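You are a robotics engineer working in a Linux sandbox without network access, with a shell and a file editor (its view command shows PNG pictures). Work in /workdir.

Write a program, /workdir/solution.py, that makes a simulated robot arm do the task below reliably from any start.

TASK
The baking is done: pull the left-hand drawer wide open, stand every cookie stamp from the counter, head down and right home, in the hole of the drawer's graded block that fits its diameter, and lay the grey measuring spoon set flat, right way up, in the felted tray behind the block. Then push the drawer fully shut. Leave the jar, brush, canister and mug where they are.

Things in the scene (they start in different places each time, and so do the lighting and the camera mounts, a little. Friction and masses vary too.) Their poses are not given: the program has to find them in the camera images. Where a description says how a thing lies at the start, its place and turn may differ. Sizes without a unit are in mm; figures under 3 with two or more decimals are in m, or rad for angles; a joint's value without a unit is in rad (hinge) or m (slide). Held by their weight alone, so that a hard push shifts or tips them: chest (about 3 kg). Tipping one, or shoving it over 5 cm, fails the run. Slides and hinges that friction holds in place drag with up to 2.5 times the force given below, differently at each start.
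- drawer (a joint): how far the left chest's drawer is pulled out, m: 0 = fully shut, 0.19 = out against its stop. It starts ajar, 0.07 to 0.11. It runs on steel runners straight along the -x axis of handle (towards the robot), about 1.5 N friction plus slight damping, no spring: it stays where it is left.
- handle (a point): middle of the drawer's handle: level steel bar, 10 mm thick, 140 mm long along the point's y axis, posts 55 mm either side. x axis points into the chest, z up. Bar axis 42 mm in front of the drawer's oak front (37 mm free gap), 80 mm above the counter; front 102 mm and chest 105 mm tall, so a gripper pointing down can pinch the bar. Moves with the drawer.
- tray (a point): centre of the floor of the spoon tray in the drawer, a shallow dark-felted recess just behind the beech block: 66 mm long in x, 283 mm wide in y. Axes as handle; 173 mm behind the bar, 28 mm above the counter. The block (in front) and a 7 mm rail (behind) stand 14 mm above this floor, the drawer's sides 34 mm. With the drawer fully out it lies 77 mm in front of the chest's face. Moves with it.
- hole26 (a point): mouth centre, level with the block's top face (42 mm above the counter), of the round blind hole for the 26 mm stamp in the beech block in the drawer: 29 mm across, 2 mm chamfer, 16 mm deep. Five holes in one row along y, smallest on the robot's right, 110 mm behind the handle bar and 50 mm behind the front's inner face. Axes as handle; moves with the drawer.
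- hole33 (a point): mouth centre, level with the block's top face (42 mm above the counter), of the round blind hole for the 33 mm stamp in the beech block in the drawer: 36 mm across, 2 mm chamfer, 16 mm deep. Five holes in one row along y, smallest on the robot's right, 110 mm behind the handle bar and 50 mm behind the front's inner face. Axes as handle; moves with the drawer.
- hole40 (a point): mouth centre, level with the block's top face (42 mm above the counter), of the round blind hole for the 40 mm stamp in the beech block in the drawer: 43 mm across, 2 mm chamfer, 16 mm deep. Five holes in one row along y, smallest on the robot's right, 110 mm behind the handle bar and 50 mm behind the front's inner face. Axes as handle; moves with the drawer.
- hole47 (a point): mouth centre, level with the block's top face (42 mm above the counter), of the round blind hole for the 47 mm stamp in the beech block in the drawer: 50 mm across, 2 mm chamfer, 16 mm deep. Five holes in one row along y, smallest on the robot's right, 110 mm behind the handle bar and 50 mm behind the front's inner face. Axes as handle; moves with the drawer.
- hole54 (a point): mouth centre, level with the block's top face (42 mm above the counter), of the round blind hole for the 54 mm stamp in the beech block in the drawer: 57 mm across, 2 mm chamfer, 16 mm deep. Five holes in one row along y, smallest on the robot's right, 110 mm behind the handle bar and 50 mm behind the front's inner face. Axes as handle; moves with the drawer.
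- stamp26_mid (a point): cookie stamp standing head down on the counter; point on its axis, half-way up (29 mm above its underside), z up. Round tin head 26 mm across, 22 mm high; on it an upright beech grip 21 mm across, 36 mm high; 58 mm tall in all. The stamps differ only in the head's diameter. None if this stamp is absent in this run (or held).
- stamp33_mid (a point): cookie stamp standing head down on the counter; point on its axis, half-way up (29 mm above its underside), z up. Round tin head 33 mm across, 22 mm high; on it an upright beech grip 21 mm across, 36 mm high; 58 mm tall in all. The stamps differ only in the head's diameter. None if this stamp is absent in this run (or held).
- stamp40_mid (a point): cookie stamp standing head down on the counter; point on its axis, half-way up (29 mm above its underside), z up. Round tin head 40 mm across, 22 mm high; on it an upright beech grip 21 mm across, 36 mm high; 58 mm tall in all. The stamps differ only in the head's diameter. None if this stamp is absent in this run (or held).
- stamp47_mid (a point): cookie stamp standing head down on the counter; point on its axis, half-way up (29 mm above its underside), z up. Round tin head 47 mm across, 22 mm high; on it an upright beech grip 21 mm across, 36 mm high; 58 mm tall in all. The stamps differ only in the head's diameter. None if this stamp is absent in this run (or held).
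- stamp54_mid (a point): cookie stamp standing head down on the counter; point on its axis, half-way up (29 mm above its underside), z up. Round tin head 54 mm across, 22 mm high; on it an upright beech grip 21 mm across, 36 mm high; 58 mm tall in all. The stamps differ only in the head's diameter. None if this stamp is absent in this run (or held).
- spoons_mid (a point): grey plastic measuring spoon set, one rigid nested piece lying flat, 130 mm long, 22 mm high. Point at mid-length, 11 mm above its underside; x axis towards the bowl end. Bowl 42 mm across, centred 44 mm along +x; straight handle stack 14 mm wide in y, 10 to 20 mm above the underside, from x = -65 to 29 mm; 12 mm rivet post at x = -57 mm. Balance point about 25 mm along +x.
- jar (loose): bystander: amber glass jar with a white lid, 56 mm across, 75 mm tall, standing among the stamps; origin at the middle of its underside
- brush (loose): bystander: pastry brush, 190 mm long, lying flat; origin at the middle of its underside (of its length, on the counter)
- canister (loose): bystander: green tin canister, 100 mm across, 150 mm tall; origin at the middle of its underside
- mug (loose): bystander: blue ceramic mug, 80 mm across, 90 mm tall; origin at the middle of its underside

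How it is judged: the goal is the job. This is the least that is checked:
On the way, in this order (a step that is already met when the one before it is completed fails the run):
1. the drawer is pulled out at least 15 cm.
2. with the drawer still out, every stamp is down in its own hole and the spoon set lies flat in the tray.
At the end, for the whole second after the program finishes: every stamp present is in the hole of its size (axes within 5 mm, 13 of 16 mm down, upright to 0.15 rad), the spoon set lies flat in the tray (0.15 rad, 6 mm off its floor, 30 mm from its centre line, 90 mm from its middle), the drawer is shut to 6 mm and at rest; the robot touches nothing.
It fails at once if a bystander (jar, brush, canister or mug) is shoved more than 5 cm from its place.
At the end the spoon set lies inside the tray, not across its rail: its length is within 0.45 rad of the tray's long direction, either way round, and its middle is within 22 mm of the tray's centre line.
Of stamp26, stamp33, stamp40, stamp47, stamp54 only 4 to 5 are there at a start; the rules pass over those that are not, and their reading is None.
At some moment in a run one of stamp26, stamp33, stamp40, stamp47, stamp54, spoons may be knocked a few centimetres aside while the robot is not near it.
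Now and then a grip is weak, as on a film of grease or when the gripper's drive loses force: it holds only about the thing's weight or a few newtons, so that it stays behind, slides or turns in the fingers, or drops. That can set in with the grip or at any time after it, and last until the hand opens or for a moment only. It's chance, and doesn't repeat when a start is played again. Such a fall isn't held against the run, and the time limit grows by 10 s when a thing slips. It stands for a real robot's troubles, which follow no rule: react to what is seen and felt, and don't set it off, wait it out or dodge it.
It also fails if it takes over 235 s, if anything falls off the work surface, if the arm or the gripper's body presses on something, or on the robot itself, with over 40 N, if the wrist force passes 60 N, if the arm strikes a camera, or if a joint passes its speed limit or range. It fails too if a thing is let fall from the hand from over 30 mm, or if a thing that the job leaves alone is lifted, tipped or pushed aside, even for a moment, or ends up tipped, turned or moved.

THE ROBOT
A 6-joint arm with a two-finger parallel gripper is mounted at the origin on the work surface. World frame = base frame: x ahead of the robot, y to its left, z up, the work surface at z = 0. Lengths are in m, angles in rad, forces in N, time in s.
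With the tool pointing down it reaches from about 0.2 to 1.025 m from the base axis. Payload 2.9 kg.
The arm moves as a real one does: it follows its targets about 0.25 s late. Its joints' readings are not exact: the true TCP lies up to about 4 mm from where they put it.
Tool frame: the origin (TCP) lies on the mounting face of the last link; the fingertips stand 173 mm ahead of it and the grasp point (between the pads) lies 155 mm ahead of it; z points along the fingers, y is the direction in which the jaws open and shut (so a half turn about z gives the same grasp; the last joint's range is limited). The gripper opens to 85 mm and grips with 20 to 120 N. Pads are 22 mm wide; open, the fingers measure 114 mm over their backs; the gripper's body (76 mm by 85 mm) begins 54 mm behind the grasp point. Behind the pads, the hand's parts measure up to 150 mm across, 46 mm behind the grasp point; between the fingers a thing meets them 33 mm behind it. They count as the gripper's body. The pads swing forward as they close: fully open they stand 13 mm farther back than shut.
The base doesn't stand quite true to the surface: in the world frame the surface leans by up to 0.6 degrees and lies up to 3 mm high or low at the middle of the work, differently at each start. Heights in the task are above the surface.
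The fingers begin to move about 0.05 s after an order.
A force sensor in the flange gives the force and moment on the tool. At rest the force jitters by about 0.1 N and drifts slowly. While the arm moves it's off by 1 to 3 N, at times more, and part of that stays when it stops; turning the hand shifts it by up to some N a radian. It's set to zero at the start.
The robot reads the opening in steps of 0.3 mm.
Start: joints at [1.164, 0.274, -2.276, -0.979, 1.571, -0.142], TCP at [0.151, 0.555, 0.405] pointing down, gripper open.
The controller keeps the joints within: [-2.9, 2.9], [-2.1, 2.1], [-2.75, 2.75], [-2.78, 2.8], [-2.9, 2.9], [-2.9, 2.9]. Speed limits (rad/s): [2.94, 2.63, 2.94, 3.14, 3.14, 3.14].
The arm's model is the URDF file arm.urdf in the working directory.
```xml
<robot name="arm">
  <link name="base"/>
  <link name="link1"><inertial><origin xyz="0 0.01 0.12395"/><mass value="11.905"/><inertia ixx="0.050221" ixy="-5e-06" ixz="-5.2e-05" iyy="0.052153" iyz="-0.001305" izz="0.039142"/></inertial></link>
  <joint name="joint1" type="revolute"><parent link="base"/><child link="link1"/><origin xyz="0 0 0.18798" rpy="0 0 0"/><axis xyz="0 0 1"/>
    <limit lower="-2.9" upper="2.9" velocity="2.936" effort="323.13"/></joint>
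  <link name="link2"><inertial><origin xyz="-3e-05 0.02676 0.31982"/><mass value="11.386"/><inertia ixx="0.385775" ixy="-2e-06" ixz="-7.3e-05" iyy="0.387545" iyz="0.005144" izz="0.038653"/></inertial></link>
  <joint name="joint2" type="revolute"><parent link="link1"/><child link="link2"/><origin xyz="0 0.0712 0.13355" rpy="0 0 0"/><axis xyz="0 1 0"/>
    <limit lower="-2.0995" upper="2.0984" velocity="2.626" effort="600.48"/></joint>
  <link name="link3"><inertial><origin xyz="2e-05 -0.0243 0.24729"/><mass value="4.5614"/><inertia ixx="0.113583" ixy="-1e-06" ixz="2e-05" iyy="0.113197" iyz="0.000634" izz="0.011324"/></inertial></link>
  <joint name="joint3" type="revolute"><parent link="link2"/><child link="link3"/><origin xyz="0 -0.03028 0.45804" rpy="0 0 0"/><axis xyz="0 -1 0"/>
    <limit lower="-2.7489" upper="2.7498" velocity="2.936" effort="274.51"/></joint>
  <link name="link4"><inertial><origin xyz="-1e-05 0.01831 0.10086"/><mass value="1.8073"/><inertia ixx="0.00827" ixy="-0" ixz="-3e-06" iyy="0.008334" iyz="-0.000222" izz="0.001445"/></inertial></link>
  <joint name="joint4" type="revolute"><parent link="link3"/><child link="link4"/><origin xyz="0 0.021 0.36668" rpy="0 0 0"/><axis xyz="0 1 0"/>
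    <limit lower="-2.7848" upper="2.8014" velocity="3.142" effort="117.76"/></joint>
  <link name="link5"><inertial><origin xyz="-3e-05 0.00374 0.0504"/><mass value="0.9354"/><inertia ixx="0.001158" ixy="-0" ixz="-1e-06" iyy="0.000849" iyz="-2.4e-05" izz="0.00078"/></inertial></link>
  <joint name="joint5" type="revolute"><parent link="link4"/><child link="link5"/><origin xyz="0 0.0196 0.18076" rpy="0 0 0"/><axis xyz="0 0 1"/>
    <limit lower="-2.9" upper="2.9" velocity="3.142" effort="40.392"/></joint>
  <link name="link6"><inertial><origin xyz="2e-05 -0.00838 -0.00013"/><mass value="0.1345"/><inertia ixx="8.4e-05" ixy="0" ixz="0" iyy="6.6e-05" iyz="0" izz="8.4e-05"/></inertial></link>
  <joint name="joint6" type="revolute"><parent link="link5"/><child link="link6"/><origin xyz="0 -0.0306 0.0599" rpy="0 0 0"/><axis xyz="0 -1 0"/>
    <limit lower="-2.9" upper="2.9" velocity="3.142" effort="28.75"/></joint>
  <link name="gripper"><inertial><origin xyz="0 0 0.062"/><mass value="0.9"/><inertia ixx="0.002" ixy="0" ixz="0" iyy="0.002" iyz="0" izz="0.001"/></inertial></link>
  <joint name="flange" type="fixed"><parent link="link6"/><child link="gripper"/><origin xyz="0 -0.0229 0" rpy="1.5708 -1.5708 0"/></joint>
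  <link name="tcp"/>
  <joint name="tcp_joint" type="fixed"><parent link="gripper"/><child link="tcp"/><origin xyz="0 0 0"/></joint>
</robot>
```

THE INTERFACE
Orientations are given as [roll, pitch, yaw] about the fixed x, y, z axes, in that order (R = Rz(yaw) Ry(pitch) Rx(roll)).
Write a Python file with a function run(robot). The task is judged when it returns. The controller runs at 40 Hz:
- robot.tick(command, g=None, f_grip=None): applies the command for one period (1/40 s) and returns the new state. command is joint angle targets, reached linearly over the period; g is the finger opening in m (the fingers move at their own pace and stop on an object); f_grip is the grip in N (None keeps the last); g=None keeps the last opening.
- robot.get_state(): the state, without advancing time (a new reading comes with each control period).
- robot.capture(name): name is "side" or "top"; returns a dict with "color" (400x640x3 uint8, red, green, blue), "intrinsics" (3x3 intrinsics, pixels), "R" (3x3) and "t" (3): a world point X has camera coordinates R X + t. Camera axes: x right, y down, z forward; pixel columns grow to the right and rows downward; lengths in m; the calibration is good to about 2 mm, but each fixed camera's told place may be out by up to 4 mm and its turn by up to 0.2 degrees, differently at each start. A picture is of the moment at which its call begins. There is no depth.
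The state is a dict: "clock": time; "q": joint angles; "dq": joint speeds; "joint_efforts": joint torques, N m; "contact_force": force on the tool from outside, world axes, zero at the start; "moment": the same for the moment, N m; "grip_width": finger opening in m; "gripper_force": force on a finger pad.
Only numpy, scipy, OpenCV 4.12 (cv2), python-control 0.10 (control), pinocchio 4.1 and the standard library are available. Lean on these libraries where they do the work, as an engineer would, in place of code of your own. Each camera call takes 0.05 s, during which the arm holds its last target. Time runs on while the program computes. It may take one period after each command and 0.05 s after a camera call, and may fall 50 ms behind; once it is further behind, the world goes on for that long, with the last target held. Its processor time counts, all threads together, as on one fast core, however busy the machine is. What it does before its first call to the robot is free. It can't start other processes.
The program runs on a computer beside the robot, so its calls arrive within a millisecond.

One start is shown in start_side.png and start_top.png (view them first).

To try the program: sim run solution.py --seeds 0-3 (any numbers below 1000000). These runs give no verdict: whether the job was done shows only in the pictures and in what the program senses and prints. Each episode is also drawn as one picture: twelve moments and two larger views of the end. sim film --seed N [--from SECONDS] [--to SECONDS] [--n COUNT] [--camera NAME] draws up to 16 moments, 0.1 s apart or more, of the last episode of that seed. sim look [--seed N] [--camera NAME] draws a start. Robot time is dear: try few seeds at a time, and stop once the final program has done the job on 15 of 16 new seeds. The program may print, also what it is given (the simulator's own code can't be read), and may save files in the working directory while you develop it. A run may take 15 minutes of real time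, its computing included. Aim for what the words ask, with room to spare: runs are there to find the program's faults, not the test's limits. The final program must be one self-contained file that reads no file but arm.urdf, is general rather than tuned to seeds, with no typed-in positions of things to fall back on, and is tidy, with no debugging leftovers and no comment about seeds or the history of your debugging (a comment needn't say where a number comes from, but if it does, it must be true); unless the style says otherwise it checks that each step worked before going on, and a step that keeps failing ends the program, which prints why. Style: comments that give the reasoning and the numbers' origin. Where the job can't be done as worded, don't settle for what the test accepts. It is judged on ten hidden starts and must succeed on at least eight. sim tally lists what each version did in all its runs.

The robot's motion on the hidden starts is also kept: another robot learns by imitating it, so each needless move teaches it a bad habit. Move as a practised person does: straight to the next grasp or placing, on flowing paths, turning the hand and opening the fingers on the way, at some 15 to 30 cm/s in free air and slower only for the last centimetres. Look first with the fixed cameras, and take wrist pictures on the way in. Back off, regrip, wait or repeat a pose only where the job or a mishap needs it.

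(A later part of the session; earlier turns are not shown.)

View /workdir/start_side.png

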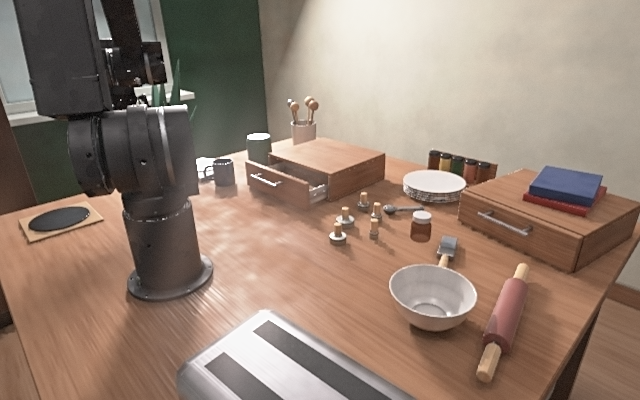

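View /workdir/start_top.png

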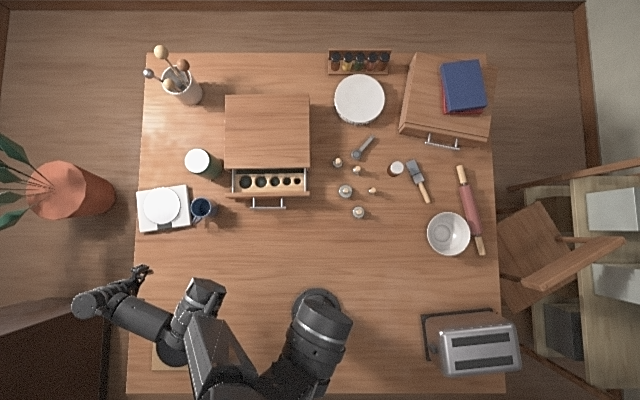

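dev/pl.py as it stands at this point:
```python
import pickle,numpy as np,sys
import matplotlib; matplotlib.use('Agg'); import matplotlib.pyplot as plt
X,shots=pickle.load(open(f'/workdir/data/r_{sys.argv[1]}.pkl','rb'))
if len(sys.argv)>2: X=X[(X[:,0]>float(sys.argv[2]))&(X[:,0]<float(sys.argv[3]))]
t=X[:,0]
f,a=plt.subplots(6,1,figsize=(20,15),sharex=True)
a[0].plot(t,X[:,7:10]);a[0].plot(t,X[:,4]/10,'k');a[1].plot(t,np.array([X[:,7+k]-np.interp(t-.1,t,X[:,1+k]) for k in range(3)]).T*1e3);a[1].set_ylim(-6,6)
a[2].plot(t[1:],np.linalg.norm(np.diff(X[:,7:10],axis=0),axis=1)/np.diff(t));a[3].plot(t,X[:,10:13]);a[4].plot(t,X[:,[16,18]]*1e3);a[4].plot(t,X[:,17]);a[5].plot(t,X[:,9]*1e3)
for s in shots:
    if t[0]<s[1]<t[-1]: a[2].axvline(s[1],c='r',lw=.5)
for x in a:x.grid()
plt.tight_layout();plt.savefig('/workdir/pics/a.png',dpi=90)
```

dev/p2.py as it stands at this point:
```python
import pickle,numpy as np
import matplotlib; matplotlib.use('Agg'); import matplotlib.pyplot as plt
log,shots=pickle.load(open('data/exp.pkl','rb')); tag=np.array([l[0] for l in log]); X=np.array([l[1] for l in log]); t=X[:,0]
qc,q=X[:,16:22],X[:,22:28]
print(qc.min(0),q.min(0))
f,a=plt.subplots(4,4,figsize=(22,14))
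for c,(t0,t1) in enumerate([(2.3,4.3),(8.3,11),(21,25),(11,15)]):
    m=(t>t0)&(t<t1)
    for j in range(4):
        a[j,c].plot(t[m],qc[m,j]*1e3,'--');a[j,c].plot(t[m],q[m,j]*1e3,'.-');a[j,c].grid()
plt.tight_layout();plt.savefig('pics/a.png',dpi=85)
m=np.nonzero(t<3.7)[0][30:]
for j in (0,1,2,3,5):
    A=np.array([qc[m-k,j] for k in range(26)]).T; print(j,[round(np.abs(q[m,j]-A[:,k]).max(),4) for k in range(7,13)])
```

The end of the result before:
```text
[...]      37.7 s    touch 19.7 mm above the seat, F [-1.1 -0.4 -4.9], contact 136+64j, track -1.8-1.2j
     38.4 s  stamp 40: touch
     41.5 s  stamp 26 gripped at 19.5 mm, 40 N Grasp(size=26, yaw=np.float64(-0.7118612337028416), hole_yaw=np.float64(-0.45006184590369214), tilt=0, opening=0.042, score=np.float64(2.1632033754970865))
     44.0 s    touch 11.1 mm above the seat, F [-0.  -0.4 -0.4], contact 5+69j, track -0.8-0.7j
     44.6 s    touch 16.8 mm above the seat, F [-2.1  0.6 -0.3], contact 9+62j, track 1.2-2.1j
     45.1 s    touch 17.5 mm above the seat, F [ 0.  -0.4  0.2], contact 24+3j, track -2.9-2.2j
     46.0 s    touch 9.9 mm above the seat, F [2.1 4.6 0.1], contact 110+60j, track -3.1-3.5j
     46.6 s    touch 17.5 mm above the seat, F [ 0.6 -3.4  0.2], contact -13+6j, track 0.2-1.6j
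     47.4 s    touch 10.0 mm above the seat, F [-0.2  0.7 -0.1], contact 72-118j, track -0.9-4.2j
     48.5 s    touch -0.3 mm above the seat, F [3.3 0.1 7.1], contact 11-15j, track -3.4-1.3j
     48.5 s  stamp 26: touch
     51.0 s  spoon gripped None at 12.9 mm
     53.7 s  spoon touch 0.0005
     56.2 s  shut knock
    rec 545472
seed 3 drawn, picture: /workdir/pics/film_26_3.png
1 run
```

```bash
cd /workdir; python3 dev/pl.py 545472 0 26
```

View /workdir/pics/a.png

View /workdir/pics/film_26_3.png

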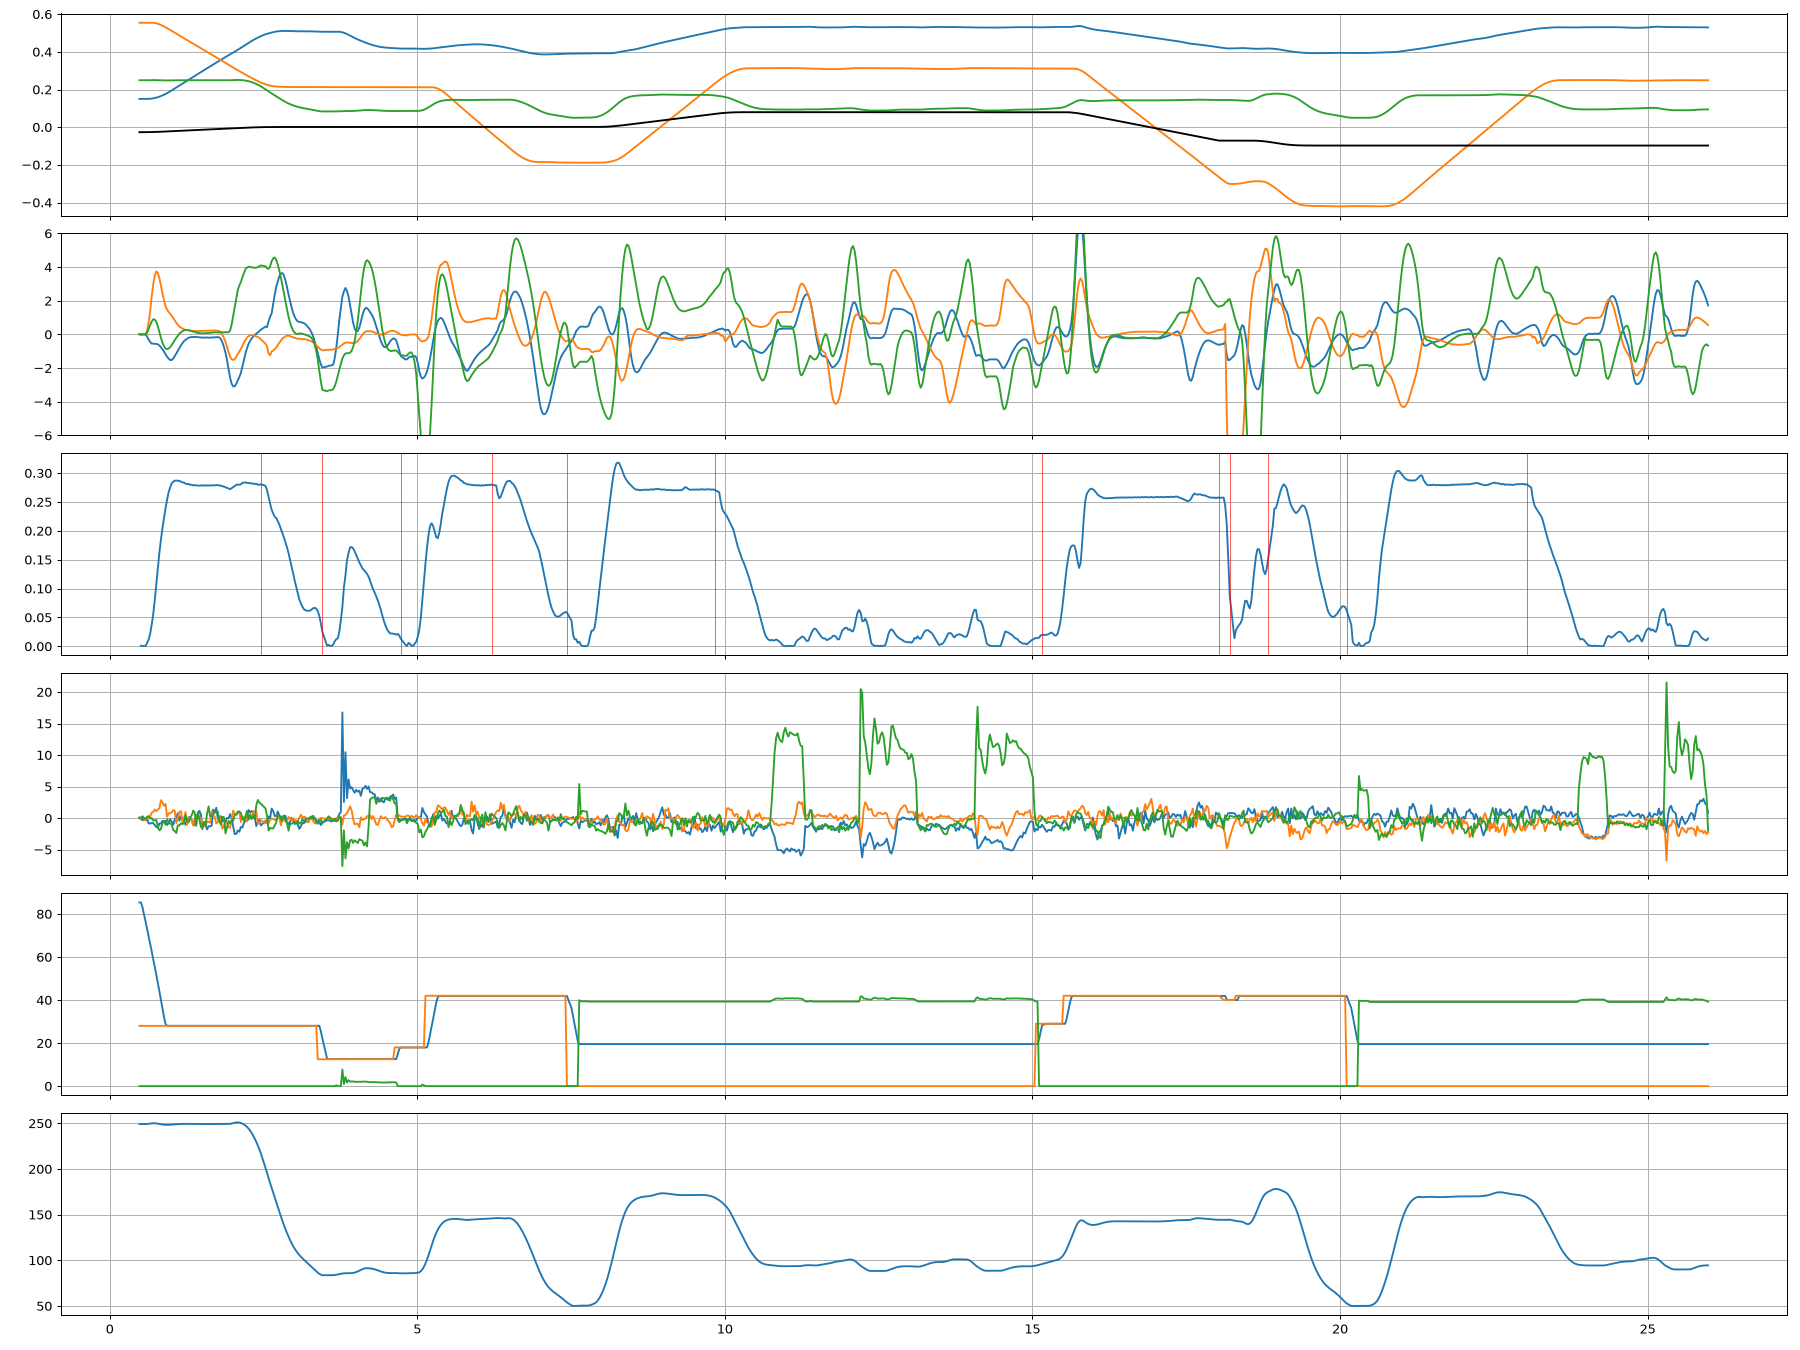

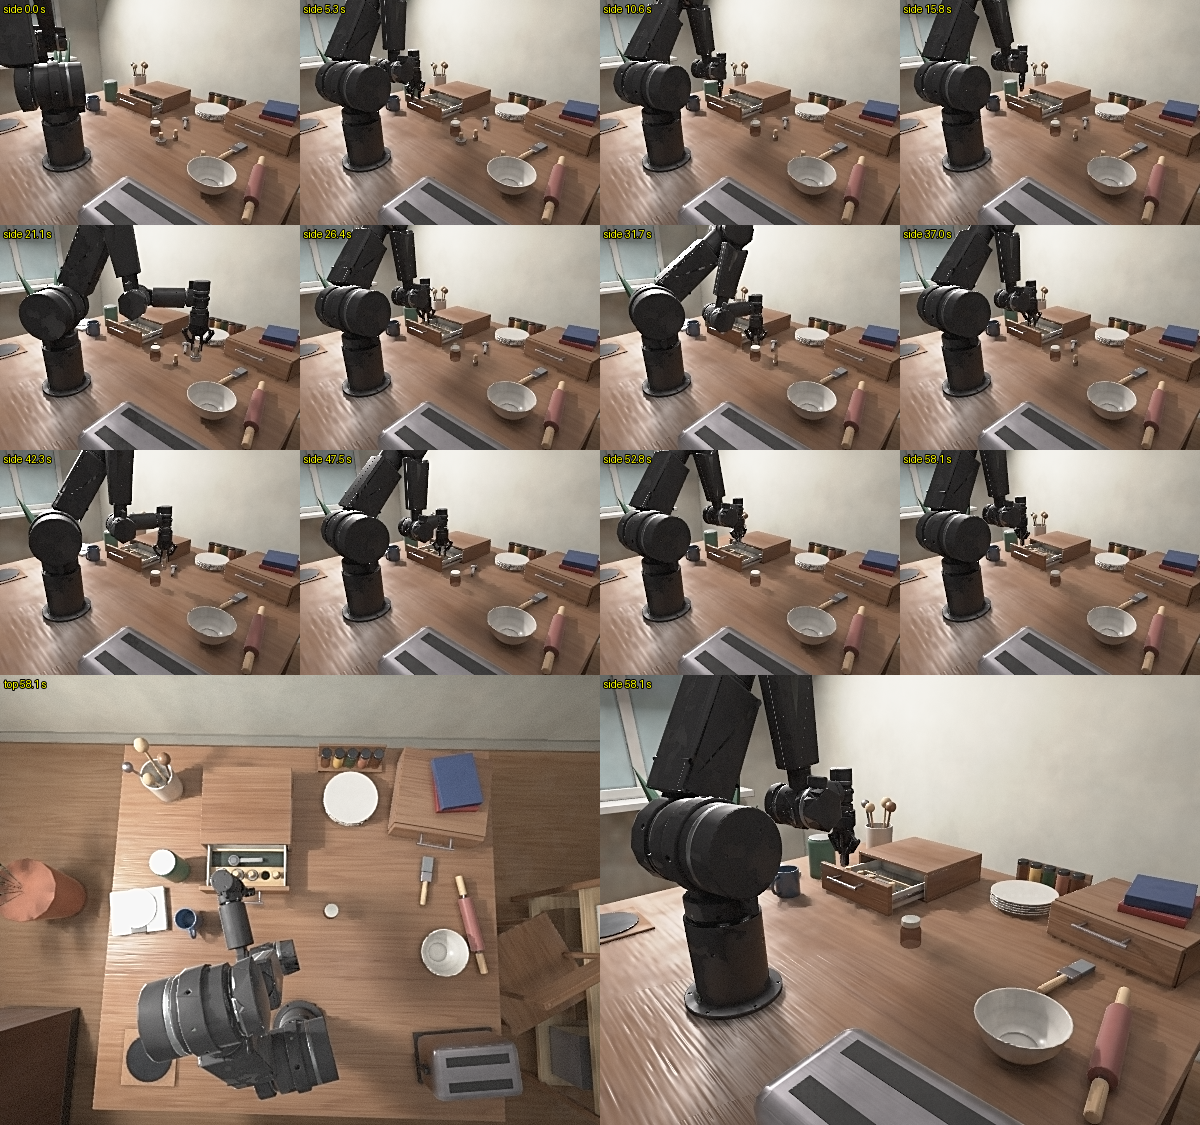

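```bash
cd /workdir; cat > dev/id.py <<'E'
import pickle,numpy as np
from scipy.optimize import least_squares
from scipy.signal import lfilter
import matplotlib; matplotlib.use('Agg'); import matplotlib.pyplot as plt
def data():
    log,shots=pickle.load(open('data/exp.pkl','rb'));X=np.array([l[1] for l in log]); qc=X[:,16:22].copy(); qc[:,2]=np.maximum(qc[:,2],-2.7489)
    yield X[:,0],qc,X[:,22:28],X[:,7:10]
    X,_=pickle.load(open('data/r_545472.pkl','rb')); yield X[:,0],X[:,19:25],X[:,25:31],X[:,10:13]
def ref(t,qc,q0,D,L,h=.0025):
    T=np.c_[t-.025+1e-6,t].ravel(); tt=np.arange(0,t[-1]+.1,h); out=[]
    for j in range(6):
        U=np.c_[np.r_[q0[j],qc[:-1,j]],qc[:,j]].ravel(); u=np.interp(tt-D,T,U); a=np.exp(-h/L); out.append(lfilter([1-a],[1,-a],u-u[0])+u[0])
    return tt,np.array(out).T
if __name__=='__main__':
    t,qc,q,F=list(data())[1]
    v=np.gradient(q,t,axis=0)
    # joint 6 and 1 while moving steadily in one direction: second differences pin the linear part
    for j in (0,1,2,3,5):
        def r(p):
            tt,u=ref(t,qc,q[0],p[0],p[1]); e=np.interp(t,tt,u[:,j])-q[:,j]; m=(abs(v[1:,j])>.08)&(abs(v[:-1,j])>.08); return np.diff(e)[m]*1e3
        s=least_squares(r,[.1,.14],diff_step=.02,loss='soft_l1',f_scale=.1); print(j,s.x,s.fun.std())
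    tt,u=ref(t,qc,q[0],.1,.14); m=t<16
    f,ax=plt.subplots(6,1,figsize=(22,15),sharex=True)
    for a,j in zip(ax,(0,1,2,3,5)):
        a.plot(t[m],(np.interp(t,tt,u[:,j])-q[:,j])[m]*1e3,'.-');a.plot(t[m],np.tanh(v[m,j]/.01)*5,'r',lw=.7);a.grid()
    ax[5].plot(t[m],abs(v[m]).max(1));ax[5].plot(t[m],np.linalg.norm(F[m],axis=1)/20);ax[5].grid()
    plt.tight_layout();plt.savefig('pics/a.png',dpi=85)
E
python3 dev/id.py
```

View /workdir/pics/a.png

```text
0 [0.10401232 0.14244344] 0.32079850348099703
1 [0.12253318 0.1278569 ] 0.5333215243977333
2 [0.11426348 0.12879734] 0.37604582969486233
3 [0.0852122  0.16346781] 0.38490325150336946
5 [0.08490176 0.16144325] 0.25929426703450353
```

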